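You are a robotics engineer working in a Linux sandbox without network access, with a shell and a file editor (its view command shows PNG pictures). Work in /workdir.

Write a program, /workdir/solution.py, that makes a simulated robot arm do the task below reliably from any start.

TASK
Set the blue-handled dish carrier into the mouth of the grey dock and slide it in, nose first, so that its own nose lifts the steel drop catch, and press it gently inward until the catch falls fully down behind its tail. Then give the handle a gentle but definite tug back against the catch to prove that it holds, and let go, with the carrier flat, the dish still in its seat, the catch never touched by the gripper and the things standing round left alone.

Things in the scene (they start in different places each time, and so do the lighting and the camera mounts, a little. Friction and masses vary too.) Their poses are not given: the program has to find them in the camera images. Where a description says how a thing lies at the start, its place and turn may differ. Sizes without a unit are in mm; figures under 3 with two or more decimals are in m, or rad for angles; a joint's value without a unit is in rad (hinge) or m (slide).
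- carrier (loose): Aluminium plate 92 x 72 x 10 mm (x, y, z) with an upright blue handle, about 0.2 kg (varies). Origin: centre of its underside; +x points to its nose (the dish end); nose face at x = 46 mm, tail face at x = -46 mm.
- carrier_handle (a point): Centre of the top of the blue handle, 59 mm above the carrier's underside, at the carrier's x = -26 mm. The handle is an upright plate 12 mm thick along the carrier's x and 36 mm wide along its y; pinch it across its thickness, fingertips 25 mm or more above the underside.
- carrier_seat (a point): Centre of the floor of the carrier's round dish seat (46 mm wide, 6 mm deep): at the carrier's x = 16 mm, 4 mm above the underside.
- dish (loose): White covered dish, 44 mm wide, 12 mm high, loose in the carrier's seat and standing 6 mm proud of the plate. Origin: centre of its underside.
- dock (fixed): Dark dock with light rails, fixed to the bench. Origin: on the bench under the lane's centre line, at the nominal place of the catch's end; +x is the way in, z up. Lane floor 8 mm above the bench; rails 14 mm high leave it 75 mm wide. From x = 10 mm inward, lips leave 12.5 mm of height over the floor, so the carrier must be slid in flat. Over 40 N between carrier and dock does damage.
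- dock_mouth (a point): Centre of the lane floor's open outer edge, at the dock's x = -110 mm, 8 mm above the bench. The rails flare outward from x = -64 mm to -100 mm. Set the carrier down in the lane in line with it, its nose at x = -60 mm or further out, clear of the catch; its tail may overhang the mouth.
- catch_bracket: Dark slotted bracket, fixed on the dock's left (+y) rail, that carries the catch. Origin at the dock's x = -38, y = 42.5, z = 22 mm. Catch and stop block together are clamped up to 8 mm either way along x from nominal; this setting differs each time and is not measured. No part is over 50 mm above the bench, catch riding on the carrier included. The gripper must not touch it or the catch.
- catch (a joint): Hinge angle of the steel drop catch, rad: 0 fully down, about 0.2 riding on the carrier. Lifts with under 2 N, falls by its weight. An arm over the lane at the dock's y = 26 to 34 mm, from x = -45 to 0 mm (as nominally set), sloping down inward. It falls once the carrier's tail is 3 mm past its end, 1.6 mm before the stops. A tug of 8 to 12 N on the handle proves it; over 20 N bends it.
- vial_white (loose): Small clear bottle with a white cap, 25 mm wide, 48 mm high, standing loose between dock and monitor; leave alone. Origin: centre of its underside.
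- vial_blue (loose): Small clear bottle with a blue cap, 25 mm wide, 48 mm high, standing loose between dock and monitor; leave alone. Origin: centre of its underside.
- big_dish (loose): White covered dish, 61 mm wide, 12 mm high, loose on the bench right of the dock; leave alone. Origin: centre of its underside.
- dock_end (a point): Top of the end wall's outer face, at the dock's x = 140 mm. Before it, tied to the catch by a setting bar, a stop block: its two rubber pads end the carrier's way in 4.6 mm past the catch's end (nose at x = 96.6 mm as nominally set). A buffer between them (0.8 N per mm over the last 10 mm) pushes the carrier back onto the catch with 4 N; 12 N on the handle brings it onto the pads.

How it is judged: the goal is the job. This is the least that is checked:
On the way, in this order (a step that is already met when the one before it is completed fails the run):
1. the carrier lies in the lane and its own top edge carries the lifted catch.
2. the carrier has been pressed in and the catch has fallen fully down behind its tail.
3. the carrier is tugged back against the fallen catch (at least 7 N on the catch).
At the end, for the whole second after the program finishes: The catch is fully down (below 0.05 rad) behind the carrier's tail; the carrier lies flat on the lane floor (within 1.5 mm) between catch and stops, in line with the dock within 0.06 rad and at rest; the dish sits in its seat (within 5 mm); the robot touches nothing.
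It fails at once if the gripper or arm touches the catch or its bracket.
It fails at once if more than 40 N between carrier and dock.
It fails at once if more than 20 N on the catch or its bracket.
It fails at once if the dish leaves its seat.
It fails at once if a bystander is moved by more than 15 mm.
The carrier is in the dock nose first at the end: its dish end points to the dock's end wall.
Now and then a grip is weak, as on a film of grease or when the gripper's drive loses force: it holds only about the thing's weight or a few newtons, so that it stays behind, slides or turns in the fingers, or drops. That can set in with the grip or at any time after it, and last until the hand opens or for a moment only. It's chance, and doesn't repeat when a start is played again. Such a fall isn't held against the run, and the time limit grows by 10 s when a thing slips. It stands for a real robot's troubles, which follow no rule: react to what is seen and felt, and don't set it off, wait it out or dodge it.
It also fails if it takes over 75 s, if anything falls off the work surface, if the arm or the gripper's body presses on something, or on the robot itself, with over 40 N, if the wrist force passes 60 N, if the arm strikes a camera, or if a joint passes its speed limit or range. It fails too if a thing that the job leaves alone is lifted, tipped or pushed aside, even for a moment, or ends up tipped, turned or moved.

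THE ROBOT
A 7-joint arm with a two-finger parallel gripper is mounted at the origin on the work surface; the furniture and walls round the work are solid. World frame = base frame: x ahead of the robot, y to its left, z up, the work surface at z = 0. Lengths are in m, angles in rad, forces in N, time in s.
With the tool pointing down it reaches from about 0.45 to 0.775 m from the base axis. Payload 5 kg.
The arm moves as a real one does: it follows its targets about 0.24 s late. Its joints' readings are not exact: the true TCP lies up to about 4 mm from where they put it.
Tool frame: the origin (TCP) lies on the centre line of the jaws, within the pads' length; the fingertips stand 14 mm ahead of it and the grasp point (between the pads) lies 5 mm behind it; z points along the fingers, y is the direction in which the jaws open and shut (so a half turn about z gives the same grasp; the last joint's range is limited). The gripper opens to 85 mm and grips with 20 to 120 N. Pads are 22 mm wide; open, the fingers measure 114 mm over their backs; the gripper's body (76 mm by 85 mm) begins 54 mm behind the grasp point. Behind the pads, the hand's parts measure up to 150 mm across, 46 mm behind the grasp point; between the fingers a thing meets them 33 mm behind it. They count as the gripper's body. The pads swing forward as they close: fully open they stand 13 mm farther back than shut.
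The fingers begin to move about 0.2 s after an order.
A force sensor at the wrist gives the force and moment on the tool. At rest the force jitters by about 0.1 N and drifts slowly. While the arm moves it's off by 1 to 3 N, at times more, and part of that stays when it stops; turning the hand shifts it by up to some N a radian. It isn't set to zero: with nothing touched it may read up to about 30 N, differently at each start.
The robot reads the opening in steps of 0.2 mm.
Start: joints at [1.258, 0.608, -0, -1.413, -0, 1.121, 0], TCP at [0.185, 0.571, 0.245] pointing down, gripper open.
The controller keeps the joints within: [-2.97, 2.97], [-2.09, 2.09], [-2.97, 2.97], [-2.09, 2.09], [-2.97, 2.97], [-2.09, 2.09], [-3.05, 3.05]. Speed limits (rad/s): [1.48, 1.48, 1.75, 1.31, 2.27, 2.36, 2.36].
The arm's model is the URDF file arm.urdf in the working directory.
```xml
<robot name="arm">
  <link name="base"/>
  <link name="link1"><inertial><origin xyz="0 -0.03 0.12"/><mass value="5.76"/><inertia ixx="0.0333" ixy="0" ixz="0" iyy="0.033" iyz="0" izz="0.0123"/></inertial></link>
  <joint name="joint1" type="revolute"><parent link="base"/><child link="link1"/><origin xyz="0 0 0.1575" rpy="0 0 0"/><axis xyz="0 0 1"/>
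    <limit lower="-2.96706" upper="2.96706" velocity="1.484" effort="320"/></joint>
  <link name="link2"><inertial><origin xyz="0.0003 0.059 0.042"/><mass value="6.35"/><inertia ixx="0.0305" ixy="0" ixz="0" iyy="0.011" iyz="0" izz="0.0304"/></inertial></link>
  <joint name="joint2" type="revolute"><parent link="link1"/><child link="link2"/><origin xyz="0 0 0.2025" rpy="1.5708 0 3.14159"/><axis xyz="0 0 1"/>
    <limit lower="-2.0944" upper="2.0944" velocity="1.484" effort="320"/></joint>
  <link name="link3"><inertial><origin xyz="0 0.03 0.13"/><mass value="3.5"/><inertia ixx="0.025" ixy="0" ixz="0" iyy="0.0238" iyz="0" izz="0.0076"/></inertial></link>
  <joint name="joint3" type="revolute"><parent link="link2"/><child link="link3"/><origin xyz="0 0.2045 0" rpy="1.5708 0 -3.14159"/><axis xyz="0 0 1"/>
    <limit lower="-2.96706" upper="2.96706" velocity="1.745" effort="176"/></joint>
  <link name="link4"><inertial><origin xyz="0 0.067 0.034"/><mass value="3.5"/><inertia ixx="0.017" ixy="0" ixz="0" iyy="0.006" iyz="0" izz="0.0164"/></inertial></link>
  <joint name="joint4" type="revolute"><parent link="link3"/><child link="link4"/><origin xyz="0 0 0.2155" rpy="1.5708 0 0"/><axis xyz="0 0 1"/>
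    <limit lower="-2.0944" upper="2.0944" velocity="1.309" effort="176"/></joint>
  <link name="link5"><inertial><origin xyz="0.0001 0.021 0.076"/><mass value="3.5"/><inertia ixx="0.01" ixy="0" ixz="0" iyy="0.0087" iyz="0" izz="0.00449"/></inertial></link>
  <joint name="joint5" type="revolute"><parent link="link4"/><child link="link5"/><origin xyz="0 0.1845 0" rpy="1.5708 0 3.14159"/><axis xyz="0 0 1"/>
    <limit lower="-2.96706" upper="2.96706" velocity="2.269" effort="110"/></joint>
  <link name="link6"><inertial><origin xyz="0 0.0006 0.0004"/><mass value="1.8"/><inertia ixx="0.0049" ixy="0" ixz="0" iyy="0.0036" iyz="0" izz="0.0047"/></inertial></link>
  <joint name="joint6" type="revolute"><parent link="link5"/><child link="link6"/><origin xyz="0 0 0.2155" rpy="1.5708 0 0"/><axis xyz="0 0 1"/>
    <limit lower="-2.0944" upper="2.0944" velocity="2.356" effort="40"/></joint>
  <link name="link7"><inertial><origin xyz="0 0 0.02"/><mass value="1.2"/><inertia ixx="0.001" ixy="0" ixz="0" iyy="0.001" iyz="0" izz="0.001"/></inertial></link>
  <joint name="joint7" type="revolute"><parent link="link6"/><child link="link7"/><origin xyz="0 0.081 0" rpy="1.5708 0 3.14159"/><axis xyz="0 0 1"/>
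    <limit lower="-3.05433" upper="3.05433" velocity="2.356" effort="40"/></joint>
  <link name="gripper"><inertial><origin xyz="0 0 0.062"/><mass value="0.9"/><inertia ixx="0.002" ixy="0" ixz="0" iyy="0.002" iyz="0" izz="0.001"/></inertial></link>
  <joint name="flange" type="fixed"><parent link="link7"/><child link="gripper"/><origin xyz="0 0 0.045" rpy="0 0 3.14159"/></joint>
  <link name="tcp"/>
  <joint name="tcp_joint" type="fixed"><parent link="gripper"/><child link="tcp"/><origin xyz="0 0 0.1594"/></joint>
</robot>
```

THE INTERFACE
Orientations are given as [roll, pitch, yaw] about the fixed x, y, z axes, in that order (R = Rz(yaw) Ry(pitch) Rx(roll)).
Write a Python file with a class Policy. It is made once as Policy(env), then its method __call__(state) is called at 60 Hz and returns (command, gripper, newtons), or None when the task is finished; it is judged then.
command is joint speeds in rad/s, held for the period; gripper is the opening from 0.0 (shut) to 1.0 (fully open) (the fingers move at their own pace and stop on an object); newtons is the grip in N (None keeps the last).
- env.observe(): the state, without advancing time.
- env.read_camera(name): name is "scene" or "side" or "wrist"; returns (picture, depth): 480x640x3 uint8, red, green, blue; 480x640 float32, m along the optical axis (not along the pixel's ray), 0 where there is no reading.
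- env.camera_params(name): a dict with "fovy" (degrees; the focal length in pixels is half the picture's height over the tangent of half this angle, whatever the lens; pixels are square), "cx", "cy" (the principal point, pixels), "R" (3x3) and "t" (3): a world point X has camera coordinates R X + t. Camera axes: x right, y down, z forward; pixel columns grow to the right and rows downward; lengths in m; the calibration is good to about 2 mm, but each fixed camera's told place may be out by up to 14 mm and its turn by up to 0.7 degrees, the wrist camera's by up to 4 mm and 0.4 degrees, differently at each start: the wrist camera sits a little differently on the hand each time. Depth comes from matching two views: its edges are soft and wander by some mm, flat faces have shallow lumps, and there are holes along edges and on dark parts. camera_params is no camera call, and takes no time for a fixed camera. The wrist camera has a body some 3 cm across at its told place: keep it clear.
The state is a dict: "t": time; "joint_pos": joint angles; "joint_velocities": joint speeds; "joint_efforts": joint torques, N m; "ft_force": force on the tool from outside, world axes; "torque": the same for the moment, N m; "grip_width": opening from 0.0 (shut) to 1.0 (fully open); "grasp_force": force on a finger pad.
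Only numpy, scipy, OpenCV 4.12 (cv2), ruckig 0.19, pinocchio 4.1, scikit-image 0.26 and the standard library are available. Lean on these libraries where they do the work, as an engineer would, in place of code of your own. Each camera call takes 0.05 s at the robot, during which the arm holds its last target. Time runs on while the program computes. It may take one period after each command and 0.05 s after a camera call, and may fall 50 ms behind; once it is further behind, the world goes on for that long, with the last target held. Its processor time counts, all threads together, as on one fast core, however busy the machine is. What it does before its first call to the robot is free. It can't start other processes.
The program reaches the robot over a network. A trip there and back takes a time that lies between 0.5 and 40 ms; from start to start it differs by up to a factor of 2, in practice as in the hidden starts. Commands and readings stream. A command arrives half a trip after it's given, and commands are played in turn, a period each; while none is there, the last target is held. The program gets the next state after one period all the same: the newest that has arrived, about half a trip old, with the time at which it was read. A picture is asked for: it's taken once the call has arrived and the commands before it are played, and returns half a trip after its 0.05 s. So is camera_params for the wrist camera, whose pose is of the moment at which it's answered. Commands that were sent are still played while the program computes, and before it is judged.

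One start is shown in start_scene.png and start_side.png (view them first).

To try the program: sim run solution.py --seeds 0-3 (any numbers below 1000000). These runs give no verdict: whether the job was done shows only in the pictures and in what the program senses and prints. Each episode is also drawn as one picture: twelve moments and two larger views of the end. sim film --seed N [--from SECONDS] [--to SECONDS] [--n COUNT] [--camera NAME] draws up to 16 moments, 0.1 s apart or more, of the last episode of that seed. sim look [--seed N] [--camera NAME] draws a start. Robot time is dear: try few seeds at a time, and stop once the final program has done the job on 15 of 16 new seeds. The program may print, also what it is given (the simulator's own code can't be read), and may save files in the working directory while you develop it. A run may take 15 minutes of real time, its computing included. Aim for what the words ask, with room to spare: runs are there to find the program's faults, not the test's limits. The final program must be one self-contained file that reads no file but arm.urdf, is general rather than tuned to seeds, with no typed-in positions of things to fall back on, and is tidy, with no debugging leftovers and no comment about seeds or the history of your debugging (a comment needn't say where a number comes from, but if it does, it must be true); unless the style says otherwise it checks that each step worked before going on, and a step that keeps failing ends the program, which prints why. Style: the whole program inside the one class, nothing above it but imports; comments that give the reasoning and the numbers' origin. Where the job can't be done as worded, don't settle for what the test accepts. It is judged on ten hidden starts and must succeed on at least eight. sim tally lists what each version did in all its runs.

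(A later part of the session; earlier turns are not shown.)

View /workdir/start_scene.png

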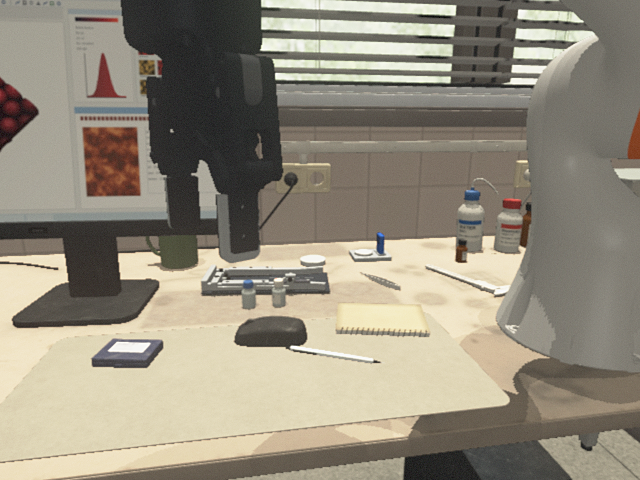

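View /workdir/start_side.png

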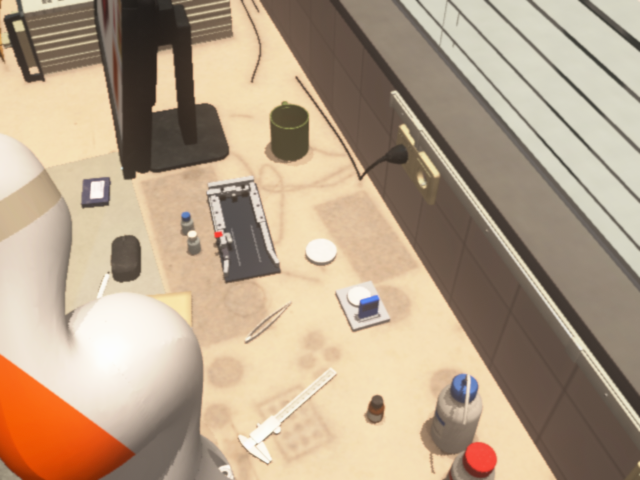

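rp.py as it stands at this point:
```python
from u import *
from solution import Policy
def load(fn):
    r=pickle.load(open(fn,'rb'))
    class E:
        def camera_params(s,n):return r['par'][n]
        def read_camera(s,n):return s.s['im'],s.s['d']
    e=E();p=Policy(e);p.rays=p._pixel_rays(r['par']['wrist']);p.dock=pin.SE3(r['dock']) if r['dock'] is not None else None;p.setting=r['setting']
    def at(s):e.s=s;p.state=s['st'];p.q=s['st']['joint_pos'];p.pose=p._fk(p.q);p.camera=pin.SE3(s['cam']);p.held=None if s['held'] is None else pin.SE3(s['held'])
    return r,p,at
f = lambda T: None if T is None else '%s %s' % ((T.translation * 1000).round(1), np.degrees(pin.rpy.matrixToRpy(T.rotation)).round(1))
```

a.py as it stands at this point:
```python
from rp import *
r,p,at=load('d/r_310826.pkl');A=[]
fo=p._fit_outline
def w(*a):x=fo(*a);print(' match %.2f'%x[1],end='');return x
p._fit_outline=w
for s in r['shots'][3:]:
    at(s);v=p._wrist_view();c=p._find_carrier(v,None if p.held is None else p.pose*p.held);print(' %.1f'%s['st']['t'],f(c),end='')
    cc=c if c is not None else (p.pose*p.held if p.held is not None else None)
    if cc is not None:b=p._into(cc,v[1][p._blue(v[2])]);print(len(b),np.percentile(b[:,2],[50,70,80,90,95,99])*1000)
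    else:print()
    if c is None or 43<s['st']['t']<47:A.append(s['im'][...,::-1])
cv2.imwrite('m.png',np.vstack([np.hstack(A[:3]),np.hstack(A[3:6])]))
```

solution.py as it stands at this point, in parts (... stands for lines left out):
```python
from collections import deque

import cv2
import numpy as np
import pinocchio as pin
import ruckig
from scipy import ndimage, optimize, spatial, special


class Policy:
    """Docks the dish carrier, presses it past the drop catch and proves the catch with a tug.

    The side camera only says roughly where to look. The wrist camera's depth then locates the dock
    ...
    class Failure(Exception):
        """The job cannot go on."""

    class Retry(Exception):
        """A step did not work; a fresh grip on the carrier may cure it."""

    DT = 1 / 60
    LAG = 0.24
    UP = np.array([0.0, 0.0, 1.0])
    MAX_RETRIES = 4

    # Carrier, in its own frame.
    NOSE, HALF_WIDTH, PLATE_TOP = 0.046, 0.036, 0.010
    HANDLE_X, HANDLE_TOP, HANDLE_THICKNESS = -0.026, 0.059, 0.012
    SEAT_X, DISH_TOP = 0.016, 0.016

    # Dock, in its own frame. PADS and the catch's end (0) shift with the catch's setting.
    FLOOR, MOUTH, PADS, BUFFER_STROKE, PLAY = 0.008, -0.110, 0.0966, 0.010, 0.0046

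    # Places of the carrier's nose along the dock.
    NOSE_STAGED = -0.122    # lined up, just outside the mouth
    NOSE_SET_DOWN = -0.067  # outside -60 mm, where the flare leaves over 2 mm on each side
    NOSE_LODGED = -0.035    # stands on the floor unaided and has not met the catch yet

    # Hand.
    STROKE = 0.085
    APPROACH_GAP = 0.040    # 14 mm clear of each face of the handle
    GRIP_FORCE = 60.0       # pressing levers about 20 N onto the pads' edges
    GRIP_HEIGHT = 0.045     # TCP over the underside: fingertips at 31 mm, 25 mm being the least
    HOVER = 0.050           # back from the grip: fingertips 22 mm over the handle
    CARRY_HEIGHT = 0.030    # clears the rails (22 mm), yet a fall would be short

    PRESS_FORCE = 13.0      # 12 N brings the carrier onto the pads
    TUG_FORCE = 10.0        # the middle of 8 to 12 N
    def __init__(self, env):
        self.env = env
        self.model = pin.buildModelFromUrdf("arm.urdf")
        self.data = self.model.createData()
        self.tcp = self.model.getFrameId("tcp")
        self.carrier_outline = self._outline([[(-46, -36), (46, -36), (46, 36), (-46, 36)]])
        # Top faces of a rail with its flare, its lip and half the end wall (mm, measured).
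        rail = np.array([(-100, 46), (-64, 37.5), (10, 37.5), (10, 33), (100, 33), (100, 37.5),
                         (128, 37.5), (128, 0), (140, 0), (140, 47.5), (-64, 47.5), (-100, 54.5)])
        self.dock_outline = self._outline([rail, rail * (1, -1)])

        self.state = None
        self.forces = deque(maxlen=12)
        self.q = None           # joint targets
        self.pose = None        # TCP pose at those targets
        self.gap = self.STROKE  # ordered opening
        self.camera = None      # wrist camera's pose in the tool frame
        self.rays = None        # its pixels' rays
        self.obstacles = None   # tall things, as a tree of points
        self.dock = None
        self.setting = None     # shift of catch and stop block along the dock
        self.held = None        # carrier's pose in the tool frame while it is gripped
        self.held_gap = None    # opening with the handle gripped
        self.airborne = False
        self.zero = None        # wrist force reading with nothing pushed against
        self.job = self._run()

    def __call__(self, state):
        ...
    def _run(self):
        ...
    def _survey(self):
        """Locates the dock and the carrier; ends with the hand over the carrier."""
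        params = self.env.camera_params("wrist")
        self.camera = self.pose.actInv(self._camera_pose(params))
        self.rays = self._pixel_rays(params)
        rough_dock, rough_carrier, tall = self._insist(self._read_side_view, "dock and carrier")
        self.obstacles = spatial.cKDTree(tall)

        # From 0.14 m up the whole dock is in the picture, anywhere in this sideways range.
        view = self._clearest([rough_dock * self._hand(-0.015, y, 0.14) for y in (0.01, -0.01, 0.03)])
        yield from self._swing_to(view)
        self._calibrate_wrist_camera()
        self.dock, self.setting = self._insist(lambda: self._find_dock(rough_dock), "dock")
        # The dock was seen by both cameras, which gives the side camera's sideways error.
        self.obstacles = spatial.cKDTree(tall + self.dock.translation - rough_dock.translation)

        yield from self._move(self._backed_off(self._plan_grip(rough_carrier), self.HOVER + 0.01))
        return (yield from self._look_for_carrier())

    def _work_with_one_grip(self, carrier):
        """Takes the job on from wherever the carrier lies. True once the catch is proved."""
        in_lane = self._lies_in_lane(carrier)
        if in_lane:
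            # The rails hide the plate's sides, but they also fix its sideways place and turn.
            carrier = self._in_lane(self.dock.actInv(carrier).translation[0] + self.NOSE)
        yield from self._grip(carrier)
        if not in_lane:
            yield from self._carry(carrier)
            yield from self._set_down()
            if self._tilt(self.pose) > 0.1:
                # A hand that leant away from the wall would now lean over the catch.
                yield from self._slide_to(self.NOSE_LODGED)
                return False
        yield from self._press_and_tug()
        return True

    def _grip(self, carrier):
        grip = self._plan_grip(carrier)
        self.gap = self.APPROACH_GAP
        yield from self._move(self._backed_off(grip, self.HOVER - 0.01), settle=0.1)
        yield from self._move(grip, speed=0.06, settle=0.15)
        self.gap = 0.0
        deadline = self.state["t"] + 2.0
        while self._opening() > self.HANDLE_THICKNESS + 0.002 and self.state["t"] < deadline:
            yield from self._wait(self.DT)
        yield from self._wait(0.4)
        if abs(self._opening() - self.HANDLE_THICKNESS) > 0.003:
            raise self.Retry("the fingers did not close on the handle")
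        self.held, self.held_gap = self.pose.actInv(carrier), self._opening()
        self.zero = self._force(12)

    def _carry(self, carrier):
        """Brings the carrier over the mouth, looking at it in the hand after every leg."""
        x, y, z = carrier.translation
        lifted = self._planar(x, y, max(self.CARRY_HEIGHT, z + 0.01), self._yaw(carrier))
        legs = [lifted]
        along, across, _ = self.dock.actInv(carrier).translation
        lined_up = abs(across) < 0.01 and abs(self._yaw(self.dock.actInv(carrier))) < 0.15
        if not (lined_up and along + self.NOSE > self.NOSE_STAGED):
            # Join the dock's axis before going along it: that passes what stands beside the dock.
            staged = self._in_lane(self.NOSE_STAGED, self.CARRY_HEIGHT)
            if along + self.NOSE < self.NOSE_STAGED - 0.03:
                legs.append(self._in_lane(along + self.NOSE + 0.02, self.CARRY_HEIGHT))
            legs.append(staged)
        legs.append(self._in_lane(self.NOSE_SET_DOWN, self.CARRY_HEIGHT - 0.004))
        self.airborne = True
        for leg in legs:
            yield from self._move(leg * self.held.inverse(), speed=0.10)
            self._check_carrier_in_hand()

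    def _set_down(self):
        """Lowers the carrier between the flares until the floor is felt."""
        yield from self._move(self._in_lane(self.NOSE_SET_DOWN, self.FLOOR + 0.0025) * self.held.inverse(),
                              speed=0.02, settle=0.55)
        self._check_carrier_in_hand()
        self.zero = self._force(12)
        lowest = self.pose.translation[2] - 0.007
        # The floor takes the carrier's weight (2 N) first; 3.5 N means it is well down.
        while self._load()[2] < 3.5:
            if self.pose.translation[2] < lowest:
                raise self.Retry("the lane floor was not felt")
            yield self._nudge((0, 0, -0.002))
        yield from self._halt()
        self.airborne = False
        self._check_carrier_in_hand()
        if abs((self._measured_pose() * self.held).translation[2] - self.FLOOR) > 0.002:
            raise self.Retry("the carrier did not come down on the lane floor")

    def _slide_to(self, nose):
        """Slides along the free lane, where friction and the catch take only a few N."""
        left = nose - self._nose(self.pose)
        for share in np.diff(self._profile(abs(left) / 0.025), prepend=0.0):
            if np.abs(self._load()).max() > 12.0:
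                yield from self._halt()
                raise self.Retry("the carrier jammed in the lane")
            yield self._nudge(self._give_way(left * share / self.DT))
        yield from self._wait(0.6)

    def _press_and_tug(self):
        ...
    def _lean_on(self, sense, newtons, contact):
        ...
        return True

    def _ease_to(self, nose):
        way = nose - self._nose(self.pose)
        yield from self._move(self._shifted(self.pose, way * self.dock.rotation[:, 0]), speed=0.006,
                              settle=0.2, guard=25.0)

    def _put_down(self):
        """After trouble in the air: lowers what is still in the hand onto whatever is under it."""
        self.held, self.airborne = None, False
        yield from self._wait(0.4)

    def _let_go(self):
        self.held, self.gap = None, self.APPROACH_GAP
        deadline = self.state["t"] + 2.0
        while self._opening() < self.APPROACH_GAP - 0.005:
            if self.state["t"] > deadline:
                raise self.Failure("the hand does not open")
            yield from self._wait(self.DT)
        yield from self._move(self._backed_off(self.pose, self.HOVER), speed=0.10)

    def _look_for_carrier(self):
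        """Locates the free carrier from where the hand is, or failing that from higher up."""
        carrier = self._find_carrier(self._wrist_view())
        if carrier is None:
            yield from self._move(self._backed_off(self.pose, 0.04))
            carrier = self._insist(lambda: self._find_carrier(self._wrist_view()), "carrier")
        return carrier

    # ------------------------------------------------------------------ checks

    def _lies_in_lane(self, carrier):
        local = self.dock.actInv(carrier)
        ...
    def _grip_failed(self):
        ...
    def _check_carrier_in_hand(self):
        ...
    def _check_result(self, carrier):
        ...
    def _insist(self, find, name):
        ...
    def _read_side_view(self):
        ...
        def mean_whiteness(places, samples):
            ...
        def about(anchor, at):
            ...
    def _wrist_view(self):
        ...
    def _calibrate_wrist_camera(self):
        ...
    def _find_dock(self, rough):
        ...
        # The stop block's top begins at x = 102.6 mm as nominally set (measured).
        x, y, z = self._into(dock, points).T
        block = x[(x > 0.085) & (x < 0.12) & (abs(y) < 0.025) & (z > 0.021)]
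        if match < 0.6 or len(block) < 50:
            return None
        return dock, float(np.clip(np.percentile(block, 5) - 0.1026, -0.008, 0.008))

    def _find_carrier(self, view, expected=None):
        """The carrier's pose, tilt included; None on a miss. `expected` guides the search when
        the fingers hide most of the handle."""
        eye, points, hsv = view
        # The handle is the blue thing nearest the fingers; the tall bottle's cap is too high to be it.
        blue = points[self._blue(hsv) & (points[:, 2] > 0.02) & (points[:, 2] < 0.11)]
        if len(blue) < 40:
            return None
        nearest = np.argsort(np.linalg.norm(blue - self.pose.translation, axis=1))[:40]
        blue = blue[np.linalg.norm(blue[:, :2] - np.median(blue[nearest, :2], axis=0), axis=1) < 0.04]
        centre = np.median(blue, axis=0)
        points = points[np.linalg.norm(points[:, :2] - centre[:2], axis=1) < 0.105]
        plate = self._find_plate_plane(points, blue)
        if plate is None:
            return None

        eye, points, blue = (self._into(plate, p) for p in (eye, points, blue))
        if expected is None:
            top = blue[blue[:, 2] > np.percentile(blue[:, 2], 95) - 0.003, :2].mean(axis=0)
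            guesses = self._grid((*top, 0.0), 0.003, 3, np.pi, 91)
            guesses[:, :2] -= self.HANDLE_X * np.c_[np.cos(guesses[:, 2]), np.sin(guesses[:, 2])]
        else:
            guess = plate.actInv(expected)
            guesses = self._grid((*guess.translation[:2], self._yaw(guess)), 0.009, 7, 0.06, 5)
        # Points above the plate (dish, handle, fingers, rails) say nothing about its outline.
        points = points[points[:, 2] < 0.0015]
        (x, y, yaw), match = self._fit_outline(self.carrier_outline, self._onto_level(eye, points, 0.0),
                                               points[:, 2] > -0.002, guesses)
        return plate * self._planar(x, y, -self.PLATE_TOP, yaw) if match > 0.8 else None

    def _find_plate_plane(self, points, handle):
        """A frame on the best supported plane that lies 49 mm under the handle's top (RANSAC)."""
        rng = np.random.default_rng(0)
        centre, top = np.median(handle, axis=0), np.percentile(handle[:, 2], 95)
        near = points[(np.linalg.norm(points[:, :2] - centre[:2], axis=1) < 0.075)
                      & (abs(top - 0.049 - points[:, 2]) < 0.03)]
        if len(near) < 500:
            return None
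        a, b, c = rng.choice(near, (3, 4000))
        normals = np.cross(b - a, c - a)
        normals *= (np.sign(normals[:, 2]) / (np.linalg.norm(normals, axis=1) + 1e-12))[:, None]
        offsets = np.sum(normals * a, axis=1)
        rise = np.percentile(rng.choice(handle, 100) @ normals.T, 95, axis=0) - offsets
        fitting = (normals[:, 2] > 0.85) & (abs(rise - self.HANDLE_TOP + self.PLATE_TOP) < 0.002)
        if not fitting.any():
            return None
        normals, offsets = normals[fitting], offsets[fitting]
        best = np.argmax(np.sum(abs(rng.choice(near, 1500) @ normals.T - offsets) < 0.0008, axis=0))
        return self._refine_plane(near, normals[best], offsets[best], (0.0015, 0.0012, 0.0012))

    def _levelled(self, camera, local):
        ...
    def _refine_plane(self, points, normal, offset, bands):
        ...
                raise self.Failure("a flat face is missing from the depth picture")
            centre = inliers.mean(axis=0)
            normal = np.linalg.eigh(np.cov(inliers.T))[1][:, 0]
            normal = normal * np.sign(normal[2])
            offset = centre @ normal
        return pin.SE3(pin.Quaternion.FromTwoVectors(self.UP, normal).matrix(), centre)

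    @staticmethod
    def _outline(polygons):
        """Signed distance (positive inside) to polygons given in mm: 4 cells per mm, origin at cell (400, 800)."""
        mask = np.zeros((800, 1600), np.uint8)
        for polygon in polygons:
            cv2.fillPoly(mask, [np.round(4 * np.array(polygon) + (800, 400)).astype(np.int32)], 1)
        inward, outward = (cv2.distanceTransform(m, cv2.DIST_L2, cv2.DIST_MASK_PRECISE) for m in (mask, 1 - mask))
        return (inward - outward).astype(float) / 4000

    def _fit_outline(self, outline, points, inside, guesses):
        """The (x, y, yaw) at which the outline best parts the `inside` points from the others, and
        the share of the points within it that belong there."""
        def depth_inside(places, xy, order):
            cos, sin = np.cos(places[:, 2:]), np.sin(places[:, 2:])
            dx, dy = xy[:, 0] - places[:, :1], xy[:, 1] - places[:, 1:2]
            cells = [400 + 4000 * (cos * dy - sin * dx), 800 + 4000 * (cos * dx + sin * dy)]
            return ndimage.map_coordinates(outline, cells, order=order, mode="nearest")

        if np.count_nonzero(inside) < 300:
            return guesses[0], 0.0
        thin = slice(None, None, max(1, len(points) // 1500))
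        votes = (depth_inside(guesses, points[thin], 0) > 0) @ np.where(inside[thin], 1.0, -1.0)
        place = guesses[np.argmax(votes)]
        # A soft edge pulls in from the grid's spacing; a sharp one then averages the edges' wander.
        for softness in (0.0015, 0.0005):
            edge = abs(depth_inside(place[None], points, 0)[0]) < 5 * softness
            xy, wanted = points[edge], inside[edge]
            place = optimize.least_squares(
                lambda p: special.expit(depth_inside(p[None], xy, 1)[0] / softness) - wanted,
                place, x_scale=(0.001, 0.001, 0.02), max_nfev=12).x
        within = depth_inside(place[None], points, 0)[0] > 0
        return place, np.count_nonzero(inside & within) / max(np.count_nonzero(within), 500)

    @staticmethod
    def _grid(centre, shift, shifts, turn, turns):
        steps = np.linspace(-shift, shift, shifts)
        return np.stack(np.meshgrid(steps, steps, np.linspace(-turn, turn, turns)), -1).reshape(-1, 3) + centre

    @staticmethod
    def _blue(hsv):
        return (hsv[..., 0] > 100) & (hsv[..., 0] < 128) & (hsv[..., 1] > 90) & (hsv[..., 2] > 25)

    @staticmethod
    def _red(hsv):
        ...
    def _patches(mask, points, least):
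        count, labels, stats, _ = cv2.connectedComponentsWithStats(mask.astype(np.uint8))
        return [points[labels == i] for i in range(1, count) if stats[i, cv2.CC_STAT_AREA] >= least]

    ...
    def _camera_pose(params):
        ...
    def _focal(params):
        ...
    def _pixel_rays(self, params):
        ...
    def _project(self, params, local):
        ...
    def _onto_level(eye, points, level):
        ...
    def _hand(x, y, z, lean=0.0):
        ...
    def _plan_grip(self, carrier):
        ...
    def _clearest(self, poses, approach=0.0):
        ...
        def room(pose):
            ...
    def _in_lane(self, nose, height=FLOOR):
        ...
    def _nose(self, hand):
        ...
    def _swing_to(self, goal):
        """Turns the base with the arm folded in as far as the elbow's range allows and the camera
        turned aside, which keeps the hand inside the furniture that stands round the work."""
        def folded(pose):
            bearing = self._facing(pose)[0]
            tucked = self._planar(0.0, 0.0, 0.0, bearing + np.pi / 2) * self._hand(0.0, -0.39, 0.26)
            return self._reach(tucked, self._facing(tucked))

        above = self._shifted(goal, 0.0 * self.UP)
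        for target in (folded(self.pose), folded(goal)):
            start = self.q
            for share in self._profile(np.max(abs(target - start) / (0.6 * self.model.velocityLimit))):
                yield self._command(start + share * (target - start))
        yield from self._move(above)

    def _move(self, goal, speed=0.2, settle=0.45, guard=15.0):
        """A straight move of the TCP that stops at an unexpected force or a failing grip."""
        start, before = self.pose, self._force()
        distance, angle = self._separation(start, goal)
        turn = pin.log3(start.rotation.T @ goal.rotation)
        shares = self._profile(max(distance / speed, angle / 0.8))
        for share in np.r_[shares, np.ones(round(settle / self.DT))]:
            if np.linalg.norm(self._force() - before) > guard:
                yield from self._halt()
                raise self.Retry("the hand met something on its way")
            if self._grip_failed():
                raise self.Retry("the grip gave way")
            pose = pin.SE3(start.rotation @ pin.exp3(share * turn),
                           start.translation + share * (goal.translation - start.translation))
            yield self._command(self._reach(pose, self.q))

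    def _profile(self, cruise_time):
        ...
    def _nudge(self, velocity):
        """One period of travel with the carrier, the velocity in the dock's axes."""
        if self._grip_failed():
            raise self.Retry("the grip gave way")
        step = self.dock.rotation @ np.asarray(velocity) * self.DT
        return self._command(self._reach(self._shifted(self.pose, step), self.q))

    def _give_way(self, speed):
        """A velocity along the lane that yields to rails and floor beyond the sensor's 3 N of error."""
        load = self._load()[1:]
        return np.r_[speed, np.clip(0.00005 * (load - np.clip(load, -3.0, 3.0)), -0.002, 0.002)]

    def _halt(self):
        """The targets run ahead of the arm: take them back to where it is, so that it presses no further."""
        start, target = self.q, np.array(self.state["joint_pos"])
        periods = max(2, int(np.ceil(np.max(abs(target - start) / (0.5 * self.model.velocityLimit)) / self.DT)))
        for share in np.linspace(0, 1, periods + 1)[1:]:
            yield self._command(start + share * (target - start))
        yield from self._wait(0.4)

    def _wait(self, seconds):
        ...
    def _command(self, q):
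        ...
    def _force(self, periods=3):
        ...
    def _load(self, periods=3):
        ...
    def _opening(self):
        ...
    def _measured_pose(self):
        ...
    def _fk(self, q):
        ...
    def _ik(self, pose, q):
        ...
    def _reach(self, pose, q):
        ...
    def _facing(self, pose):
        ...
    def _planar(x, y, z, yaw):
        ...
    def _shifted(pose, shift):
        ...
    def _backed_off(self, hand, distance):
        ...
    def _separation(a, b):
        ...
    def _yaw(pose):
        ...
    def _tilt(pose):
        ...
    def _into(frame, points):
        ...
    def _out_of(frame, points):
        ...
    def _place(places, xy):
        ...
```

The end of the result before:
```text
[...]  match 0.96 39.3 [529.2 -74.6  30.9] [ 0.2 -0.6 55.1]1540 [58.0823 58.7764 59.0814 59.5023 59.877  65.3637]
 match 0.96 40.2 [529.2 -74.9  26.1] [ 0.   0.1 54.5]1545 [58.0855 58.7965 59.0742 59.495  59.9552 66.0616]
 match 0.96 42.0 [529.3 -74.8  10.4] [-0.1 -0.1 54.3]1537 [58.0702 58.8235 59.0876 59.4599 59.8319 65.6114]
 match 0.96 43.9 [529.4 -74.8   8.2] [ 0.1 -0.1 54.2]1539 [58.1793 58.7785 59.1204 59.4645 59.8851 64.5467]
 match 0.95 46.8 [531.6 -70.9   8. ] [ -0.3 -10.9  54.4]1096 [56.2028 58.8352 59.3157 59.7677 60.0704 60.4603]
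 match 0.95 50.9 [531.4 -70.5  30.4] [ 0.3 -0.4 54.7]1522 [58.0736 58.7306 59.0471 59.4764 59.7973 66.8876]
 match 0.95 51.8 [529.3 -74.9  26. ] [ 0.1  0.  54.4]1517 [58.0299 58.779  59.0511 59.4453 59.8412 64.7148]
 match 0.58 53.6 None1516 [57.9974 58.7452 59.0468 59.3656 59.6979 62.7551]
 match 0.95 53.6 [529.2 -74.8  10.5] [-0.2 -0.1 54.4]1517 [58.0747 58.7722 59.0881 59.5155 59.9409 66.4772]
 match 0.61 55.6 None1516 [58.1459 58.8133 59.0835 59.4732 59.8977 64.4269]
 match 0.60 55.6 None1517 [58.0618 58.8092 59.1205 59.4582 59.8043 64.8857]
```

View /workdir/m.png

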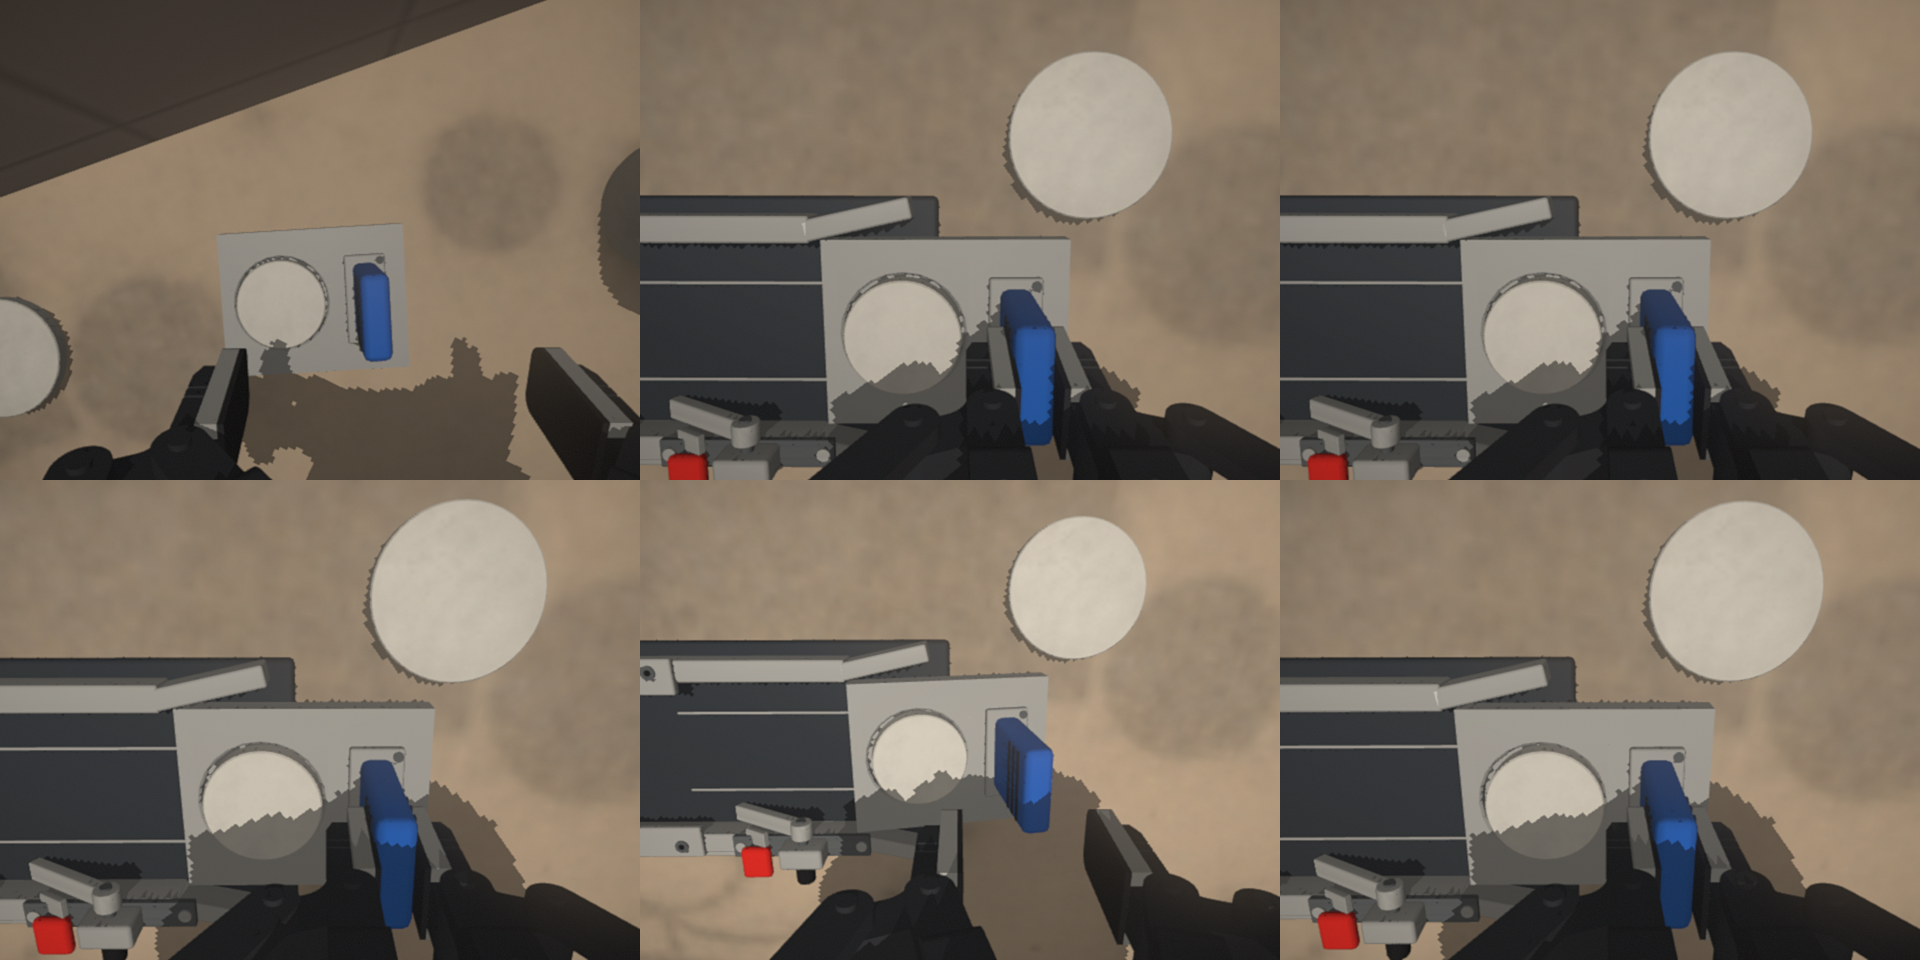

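```bash
cd /workdir; cat > a.py <<'E'
from rp import *
r,p,at=load('d/r_310826.pkl');A=[]
def rect(s,F,z,x0,x1,y):
    cam=p.pose*p.camera;X,Y=np.meshgrid(np.arange(x0,x1,.125),np.arange(y,-y,-.125));W=p._out_of(F,np.dstack([X,Y,X*0+z])/1000)
    v,u=p._project(r['par']['wrist'],p._into(cam,W));return cv2.remap(s['im'][...,::-1].copy(),u.astype('f'),v.astype('f'),cv2.INTER_CUBIC)
for s in r['shots'][2:]:
    at(s);h=p.dock.actInv(p.pose).translation*1000
    if h[0]<-200:continue
    g=rect(s,p.dock,8,-60,-35,25)[...,1].mean(1);y=np.arange(25,-25,-.125);o=[]
    for c in(-20,20):
        k=abs(y-c)<3.5;w=np.clip(g[k]-np.median(g[k])-8,0,None);o.append((w@y[k])/(w.sum()+1e-9)-c)
    print('%.1f'%s['st']['t'],h.round(0),np.round(o,2))
    if abs(s['st']['t']-43.9)<.1 or abs(s['st']['t']-40.2)<.1:
        im=rect(s,p.pose*p.held,10,-55,60,50);cv2.rectangle(im,(9*8,14*8),(101*8,86*8),(0,255,0));A.append(im)
cv2.imwrite('m.png',np.hstack(A))
E
python3 a.py
```

View /workdir/m.png

```text
5.2 [-17.  -1. 140.] [0.75 0.76]
28.0 [-194.    0.   75.] [3.07 3.06]
29.4 [-139.    0.   71.] [2.49 2.49]
31.2 [-139.    0.   56.] [2.5  2.49]
33.3 [-139.    0.   53.] [2.52 2.49]
33.3 [-139.    0.   53.] [2.51 2.49]
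35.1 [-139.    8.  102.] [2.5  2.51]
39.3 [-139.    0.   75.] [2.55 2.66]
40.2 [-139.    0.   70.] [2.52 2.62]
42.0 [-139.    0.   55.] [2.51 2.62]
43.9 [-139.    0.   52.] [2.56 2.65]
46.8 [-134.    1.  102.] [2.47 2.52]
50.9 [-134.    1.   75.] [2.51 2.55]
51.8 [-139.    0.   70.] [2.48 2.58]
53.6 [-139.    0.   55.] [2.55 2.63]
53.6 [-139.    0.   55.] [2.56 2.63]
55.6 [-139.    0.   53.] [2.58 2.66]
55.6 [-139.    0.   53.] [2.57 2.65]
```

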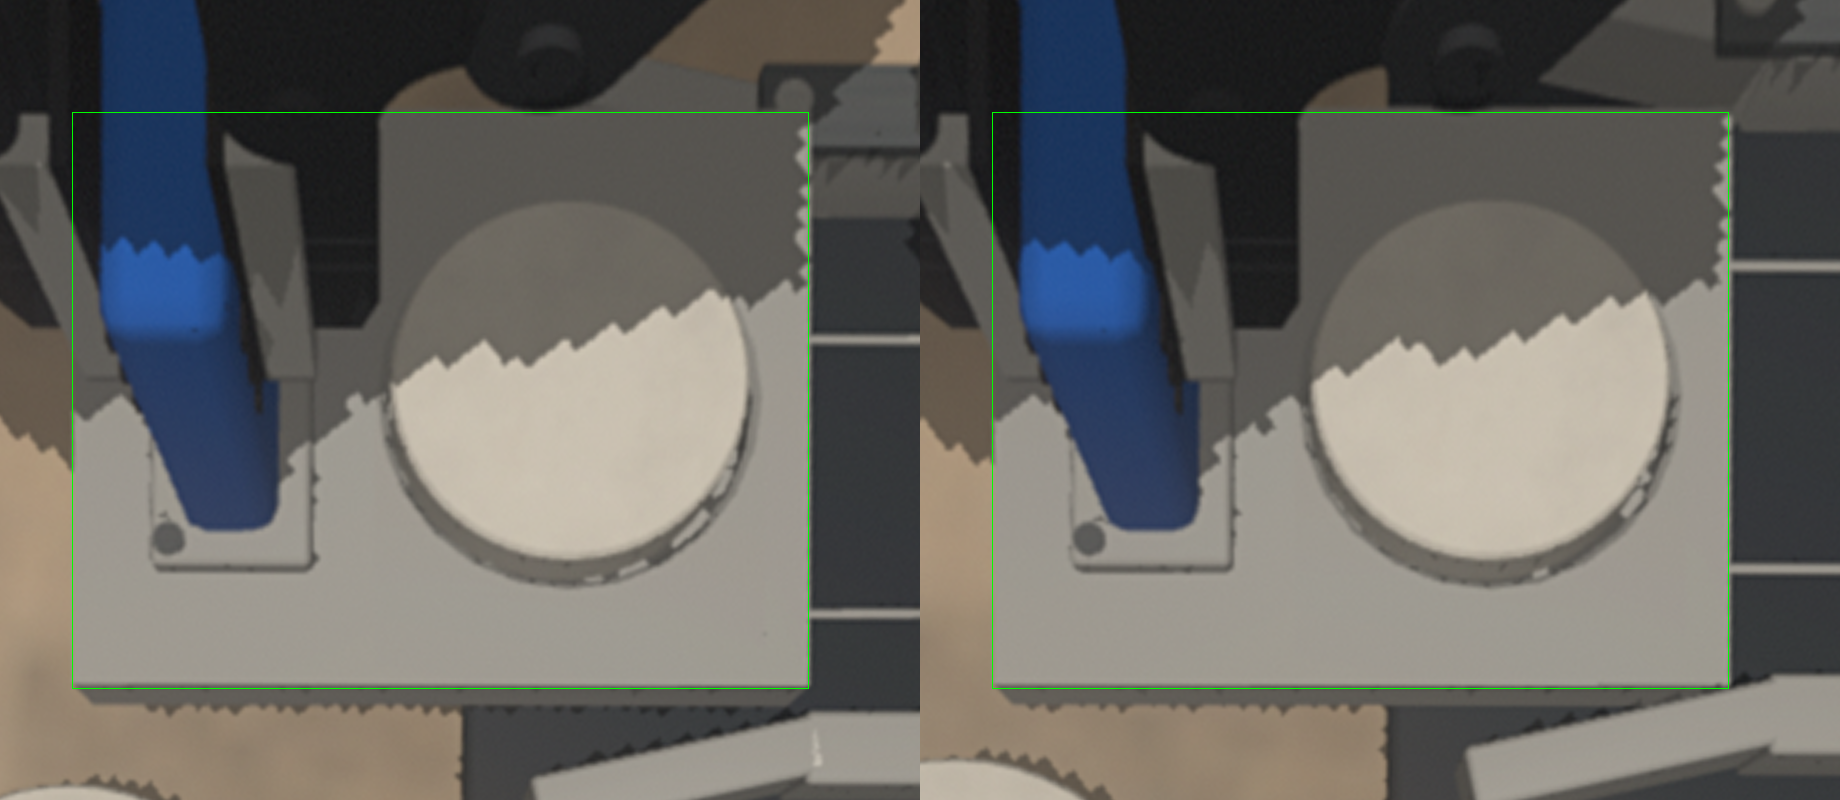

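```bash
cd /workdir; cat > ed.py <<'E'
import re
s=open('solution.py').read()
def rep(a,b):
    global s
    assert s.count(a)==1,(s.count(a),a);s=s.replace(a,b)
def fn(name,b):
    global s
    m=re.search(r'    def %s\(.*?(?=\n    (def |@|# ---))'%name,s,re.S);s=s[:m.start()]+b.lstrip('\n')+s[m.end():]
def save():open('solution.py','w').write(s)
E
cat > a.py <<'E'
from ed import *
fn('_find_plate_plane','''
    def _find_plate_plane(self, points, handle):
        """A frame on the best supported of the planes, tilted up to 0.4 rad, 49 mm under the handle's top."""
        near = points[np.linalg.norm(points[:, :2] - np.median(handle[:, :2], axis=0), axis=1) < 0.075]
        normals = self._grid(self.UP, 0.4, 33, 0.0, 1)
        normals /= np.linalg.norm(normals, axis=1, keepdims=True)
        tops = np.percentile(self._thinned(handle, 200) @ normals.T, 85, axis=0)
        offsets = tops - (self.HANDLE_TOP - self.PLATE_TOP)
        support = np.sum(abs(self._thinned(near, 1500) @ normals.T - offsets) < 0.0012, axis=0)
        best = np.argmax(support)
        if support[best] < 50:
            return None
        return self._refine_plane(near, normals[best], offsets[best], (0.0015, 0.0012, 0.0012, 0.0012))
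''')
rep('''        thin = slice(None, None, max(1, len(points) // 1500))
        votes = (depth_inside(guesses, points[thin], 0) > 0) @ np.where(inside[thin], 1.0, -1.0)
''','''        covered = depth_inside(guesses, self._thinned(points, 1500), 0) > 0
        votes = covered @ np.where(self._thinned(inside, 1500), 1.0, -1.0)
''')
rep('''    @staticmethod
    def _blue(''','''    @staticmethod
    def _thinned(values, count):
        return values[np.random.default_rng(0).integers(len(values), size=count)]

    @staticmethod
    def _blue(''')
rep('''        return plate * self._planar(x, y, -self.PLATE_TOP, yaw) if match > 0.8 else None
''','''        if match < 0.75:
            return None
        # Soft depth edges draw the fit 0.5 mm towards the camera (measured against the colour picture).
        return plate * self._planar(x, y, -self.PLATE_TOP, yaw) * self._planar(0.0, 0.0005, 0.0, 0.0)
''')
rep('''    def _find_carrier(''','''    def _find_lane_lines(self, start, stop):
        """Sideways offset (at x = 0) and slope of the lane as seen now against the dock's pose, from
        the stretch between two x; None on a miss. Depth edges wander, but the two thin light lines
        on the floor (y = +-20 mm, x = -80 to 20 mm, measured) are sharp in the colour picture."""
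        grey = cv2.cvtColor(self.env.read_camera("wrist")[0], cv2.COLOR_RGB2GRAY).astype(float)
        dock = (self._measured_pose() * self.camera).actInv(self.dock)
        along, across = np.arange(start, stop, 0.001), np.arange(-0.007, 0.007, 0.0001)
        x, side, y = np.meshgrid(along, (-0.02, 0.02), across)
        floor = self._out_of(dock, np.stack([x, side + y, np.full(x.shape, self.FLOOR)], axis=-1))
        strips = ndimage.map_coordinates(grey, self._project(self.lens, floor), order=1)
        strips = ndimage.gaussian_filter1d(strips, 3)
        # A line is brighter than the floor 1.5 mm to both sides; a shadow's edge is not.
        ridge = strips[..., 15:-15] - np.maximum(strips[..., :-30], strips[..., 30:])
        seen = ridge.max(axis=-1).min(axis=0) > 6
        right, left = across[15 + ridge.argmax(axis=-1)]
        seen &= abs(left - right) < 0.0015
        if seen.mean() < 0.4:
            return None
        slope, offset = stats.siegelslopes((left + right)[seen] / 2, along[seen])
        return offset, slope

    def _correct_heading(self):
        """A yaw error of the camera turns the seen dock about the place it was seen from, by up to
        2 mm at the mouth. The lane's apparent shift between there and here gives that error."""
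        offset, slope = self._insist(lambda: self._find_lane_lines(-0.055, -0.015), "lane")
        baseline = self.dock.rotation[:, 0] @ (self.viewpoint - self.pose.translation)
        turn = pin.rpy.rpyToMatrix(0.0, 0.0, -(offset - 0.035 * slope) / baseline)

        def about(point):
            return pin.SE3(turn, point - turn @ point)

        in_tool = self.pose.actInv(about(self.pose.translation) * self.pose)
        self.dock = about(self.viewpoint) * self.dock
        self.camera, self.held = in_tool * self.camera, in_tool * self.held

    def _find_carrier(''')
rep('spatial, special','spatial, special, stats')
rep('labels, stats, _','labels, sizes, _');rep('if stats[i','if sizes[i')
rep('''        params = self.env.camera_params("wrist")
        self.camera = self.pose.actInv(self._camera_pose(params))
        self.rays = self._pixel_rays(params)
''','''        self.lens = self.env.camera_params("wrist")
        self.camera = self.pose.actInv(self._camera_pose(self.lens))
        self.rays = self._pixel_rays(self.lens)
''')
rep('''        self.rays = None ''','''        self.lens = None        # its told parameters
        self.rays = None ''')
rep('''        self.setting = None ''','''        self.viewpoint = None   # TCP's place when the dock was located
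        self.setting = None ''')
rep('''        # The dock was seen by both''','''        offset, slope = self._insist(lambda: self._find_lane_lines(-0.074, 0.014), "lane")
        self.dock = self.dock * self._planar(0.0, offset, 0.0, slope)
        self.viewpoint = self.pose.translation.copy()
        # The dock was seen by both''')
rep('''            self._check_carrier_in_hand()

    def _set_down''','''            self._check_carrier_in_hand()

    def _set_down''')
rep('''        self._check_carrier_in_hand()
        self.zero = self._force(12)
''','''        self._check_carrier_in_hand()
        # Count the load as for a free hand, so that zero means the floor carries the weight.
        self.zero = self._force(12) + self.WEIGHT * self.UP
''')
rep('''        # The floor takes the carrier's weight (2 N) first; 3.5 N means it is well down.
        while self._load()[2] < 3.5:''','''        while self._load()[2] < 1.0:''')
rep('''is felt."""
        yield from self._move(self._in_lane''','''is felt."""
        self._correct_heading()
        yield from self._move(self._in_lane(self.NOSE_SET_DOWN, self.RAIL_TOP + 0.001) * self.held.inverse(),
                              speed=0.02, settle=0.0)
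        yield from self._move(self._in_lane''')
rep('''    SEAT_X, DISH_TOP = 0.016, 0.016
''','''    SEAT_X, DISH_TOP = 0.016, 0.016
    WEIGHT = 2.0
''')
rep('''    FLOOR, MOUTH, PADS, BUFFER_STROKE, PLAY = 0.008, -0.110, 0.0966, 0.010, 0.0046
''','''    FLOOR, RAIL_TOP, MOUTH = 0.008, 0.022, -0.110
    PADS, BUFFER_STROKE, PLAY = 0.0966, 0.010, 0.0046
''')
rep('APPROACH_GAP = 0.040    # 14 mm','APPROACH_GAP = 0.046    # 17 mm')
rep('''        self.gap = 0.0
''','''        self.zero, self.gap = self._force(12), 0.0
''')
rep('''self._opening()
        self.zero = self._force(12)
''','''self._opening()
''')
rep('speed=0.06, settle=0.15','speed=0.06, settle=0.35')
rep('''sideways place and turn.
            carrier = self._in_lane(self.dock.actInv(carrier).translation[0] + self.NOSE)''','''sideways place and turn.
            # Gripping 1 mm inward keeps the closing fingers from driving it against the catch.
            carrier = self._in_lane(self.dock.actInv(carrier).translation[0] + self.NOSE + 0.001)''')
rep('''        start, before = self.pose, self._force()
''','''        start, free = self.pose, self._force() if self.held is None else self.zero
        # Closing pads press the carrier down, so a move may begin under load.
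        guard += np.linalg.norm(self._force() - free)
''')
rep('self._force() - before','self._force() - free');rep('guard=15.0','guard=12.0')
rep('''speed=0.006,
                              settle=0.2, guard=25.0)''','''speed=0.006)''')
fn('_give_way','''
    def _give_way(self, speed):
        """A velocity along the lane that yields to the rails and keeps 0.5 to 2 N on the floor.
        The gain is low because contacts are stiff (some 30 N/mm) and the arm follows 0.24 s late."""
        load = self._load()[1:]
        excess = load - np.clip(load, (-2.0, 0.5), (2.0, 2.0))
        return np.r_[speed, np.clip(0.00006 * excess, -0.002, 0.002)]
''')
rep('    LAG = 0.24\n','')
rep('''            if np.abs(self._load()).max() > 12.0:''','''            if np.any(abs(self._load()) > (10.0, 12.0, 25.0)):''')
fn('_put_down','''
    def _put_down(self):
        """After trouble in the air: lowers a carrier that is still in the hand onto what is under it."""
        last_seen = self.pose * self.held
        self.held, self.airborne = None, False
        yield from self._wait(0.5)
        if self._opening() < self.HANDLE_THICKNESS / 2:
            return
        carrier = self._find_carrier(self._wrist_view())
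        underside = self._grid((0.0, 0.0, 0.0), 1.0, 19, 0.0, 1) * (self.NOSE, self.HALF_WIDTH, 0.0)
        x, y, z = self._out_of(self.dock.actInv(last_seen if carrier is None else carrier), underside).T
        # The dock's base is 108 mm wide (measured).
        ground = np.select([self._inside(self.dock_outline, x, y) > 0, (x > self.MOUTH) & (abs(y) < 0.054)],
                           [self.RAIL_TOP, self.FLOOR])
        touch = self.pose.translation[2] - np.min(z - ground)
        # A weak grip may never pass on the touch, so the way down is limited too.
        self.zero = self._force(12)
        while self._load()[2] < 4.0 and self.pose.translation[2] > touch - 0.001:
            yield self._nudge((0, 0, -0.02 if self.pose.translation[2] > touch + 0.005 else -0.004))
        yield from self._halt()
''')
rep('''            cells = [400 + 4000 * (cos * dy - sin * dx), 800 + 4000 * (cos * dx + sin * dy)]
            return ndimage.map_coordinates(outline, cells, order=order, mode="nearest")
''','''            return self._inside(outline, cos * dx + sin * dy, cos * dy - sin * dx, order)
''')
rep('''    def _fit_outline(''','''    @staticmethod
    def _inside(outline, x, y, order=0):
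        return ndimage.map_coordinates(outline, [400 + 4000 * y, 800 + 4000 * x], order=order, mode="nearest")

    def _fit_outline(''')
rep("self._grid((*top, 0.0), 0.003, 3, np.pi, 91)","self._grid((*top, 0.0), 0.006, 4, np.pi, 73)")
rep('''        above = self._shifted(goal, 0.0 * self.UP)
''','');rep('self._move(above)','self._move(goal, settle=0.8)')
save()
from rp import *
import importlib,solution
r,p,at=load('d/r_310826.pkl');p.lens=r['par']['wrist']
at(r['shots'][2]);print(p._find_lane_lines(-.074,.014))
for s in r['shots'][3:]:
    at(s);v=p._wrist_view();c=p._find_carrier(v,None if p.held is None else p.pose*p.held);print(' %.1f'%s['st']['t'],f(c),f(p._find_carrier(v)),p._find_lane_lines(-.055,-.015))
E
python3 a.py
```

```text
(np.float64(0.0006090254237288332), np.float64(-0.0033615819209039718))
 8.0 [ 427.  -254.4   -0.2] [-0.   0.2 29.9] [ 427.  -254.4   -0.2] [-0.   0.2 29.9] None
 9.2 [ 427.  -254.1   -0.2] [ 0.   0.3 29.5] [ 427.  -254.1   -0.2] [ 0.   0.3 29.5] None
 15.0 [ 427.2 -253.8   -0. ] [ 0.   0.1 29.6] [ 427.2 -253.8   -0. ] [ 0.   0.1 29.6] None
 20.4 [ 427.1 -253.6   -0. ] [ 0.   0.2 29.7] [ 427.1 -253.6   -0. ] [ 0.   0.2 29.7] None
 24.3 [ 426.7 -253.7   29.6] [ 0.1 -0.  29.8] [ 426.7 -253.7   29.6] [ 0.1 -0.  29.8] None
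 25.7 [ 421.2 -225.1   29.9] [ 0.  -0.  54.4] [ 421.2 -225.1   29.9] [ 0.  -0.  54.4] None
 28.0 [ 496.8 -119.5   30. ] [-0.   0.  54.3] [ 496.8 -119.5   30. ] [-0.   0.  54.3] (np.float64(0.0033000000000000277), np.float64(0.0))
 29.4 [528.7 -74.8  25.9] [ 0.  -0.  54.4] [528.7 -74.8  25.9] [ 0.  -0.  54.4] (np.float64(0.0023529411764706123), np.float64(-0.002941176470588266))
 31.2 [529.  -74.4  10.4] [-0.2 -0.1 54.5] [529.  -74.4  10.4] [-0.2 -0.1 54.5] (np.float64(0.002340909090909115), np.float64(-0.003030303030303062))
 33.3 None None (np.float64(0.00235555555555558), np.float64(-0.0027777777777778065))
 33.3 [529.  -74.4   7.8] [ 0.  -0.1 54.5] [529.  -74.4   7.8] [ 0.  -0.1 54.5] (np.float64(0.0025000000000000256), np.float64(0.0))
 35.1 [528.7 -74.6   7. ] [-0.3 -9.6 54.9] [528.7 -74.6   7. ] [-0.3 -9.6 54.9] (np.float64(0.0023263227513227753), np.float64(-0.0036375661375661755))
 39.3 [528.8 -74.3  30.9] [ 0.2 -0.6 55.1] [528.8 -74.3  30.9] [ 0.2 -0.6 55.1] (np.float64(0.0025065789473684465), np.float64(-0.0026315789473684028))
 40.2 [528.8 -74.6  26.1] [ 0.   0.  54.5] [528.8 -74.6  26.1] [ 0.   0.  54.5] (np.float64(0.0025500000000000253), np.float64(-0.0))
 42.0 [528.9 -74.5  10.4] [-0.2 -0.1 54.3] [528.9 -74.5  10.4] [-0.2 -0.1 54.3] (np.float64(0.0025500000000000253), np.float64(-0.0))
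 43.9 [529.  -74.5   8.2] [ 0.1 -0.1 54.2] [529.  -74.5   8.2] [ 0.1 -0.1 54.2] (np.float64(0.0025557291666666922), np.float64(-0.0010416666666666595))
 46.8 [531.2 -70.6   8.1] [ -0.1 -10.5  54.4] [531.2 -70.6   8.1] [ -0.1 -10.5  54.4] (np.float64(0.002450000000000025), np.float64(-0.0))
 50.9 [531.  -70.2  30.4] [ 0.3 -0.4 54.7] [531.  -70.2  30.4] [ 0.3 -0.4 54.7] (np.float64(0.002417075163398718), np.float64(-0.002859477124182987))
 51.8 [528.9 -74.6  26. ] [ 0.1  0.  54.4] [528.9 -74.6  26. ] [ 0.1  0.  54.4] (np.float64(0.0024470000000000264), np.float64(-0.001999999999999986))
 53.6 [528.9 -74.6  10.4] [-0.2 -0.1 54.3] [528.9 -74.6  10.4] [-0.2 -0.1 54.3] (np.float64(0.0025500000000000253), np.float64(0.0))
 53.6 [528.8 -74.5  10.4] [-0.3 -0.2 54.4] [528.8 -74.5  10.4] [-0.3 -0.2 54.4] (np.float64(0.0025177419354838965), np.float64(-0.0016129032258064403))
 55.6 None None (np.float64(0.002537726449275388), np.float64(-0.0021286231884057824))
 55.6 None None (np.float64(0.002501071428571454), np.float64(-0.002899159663865526))
```

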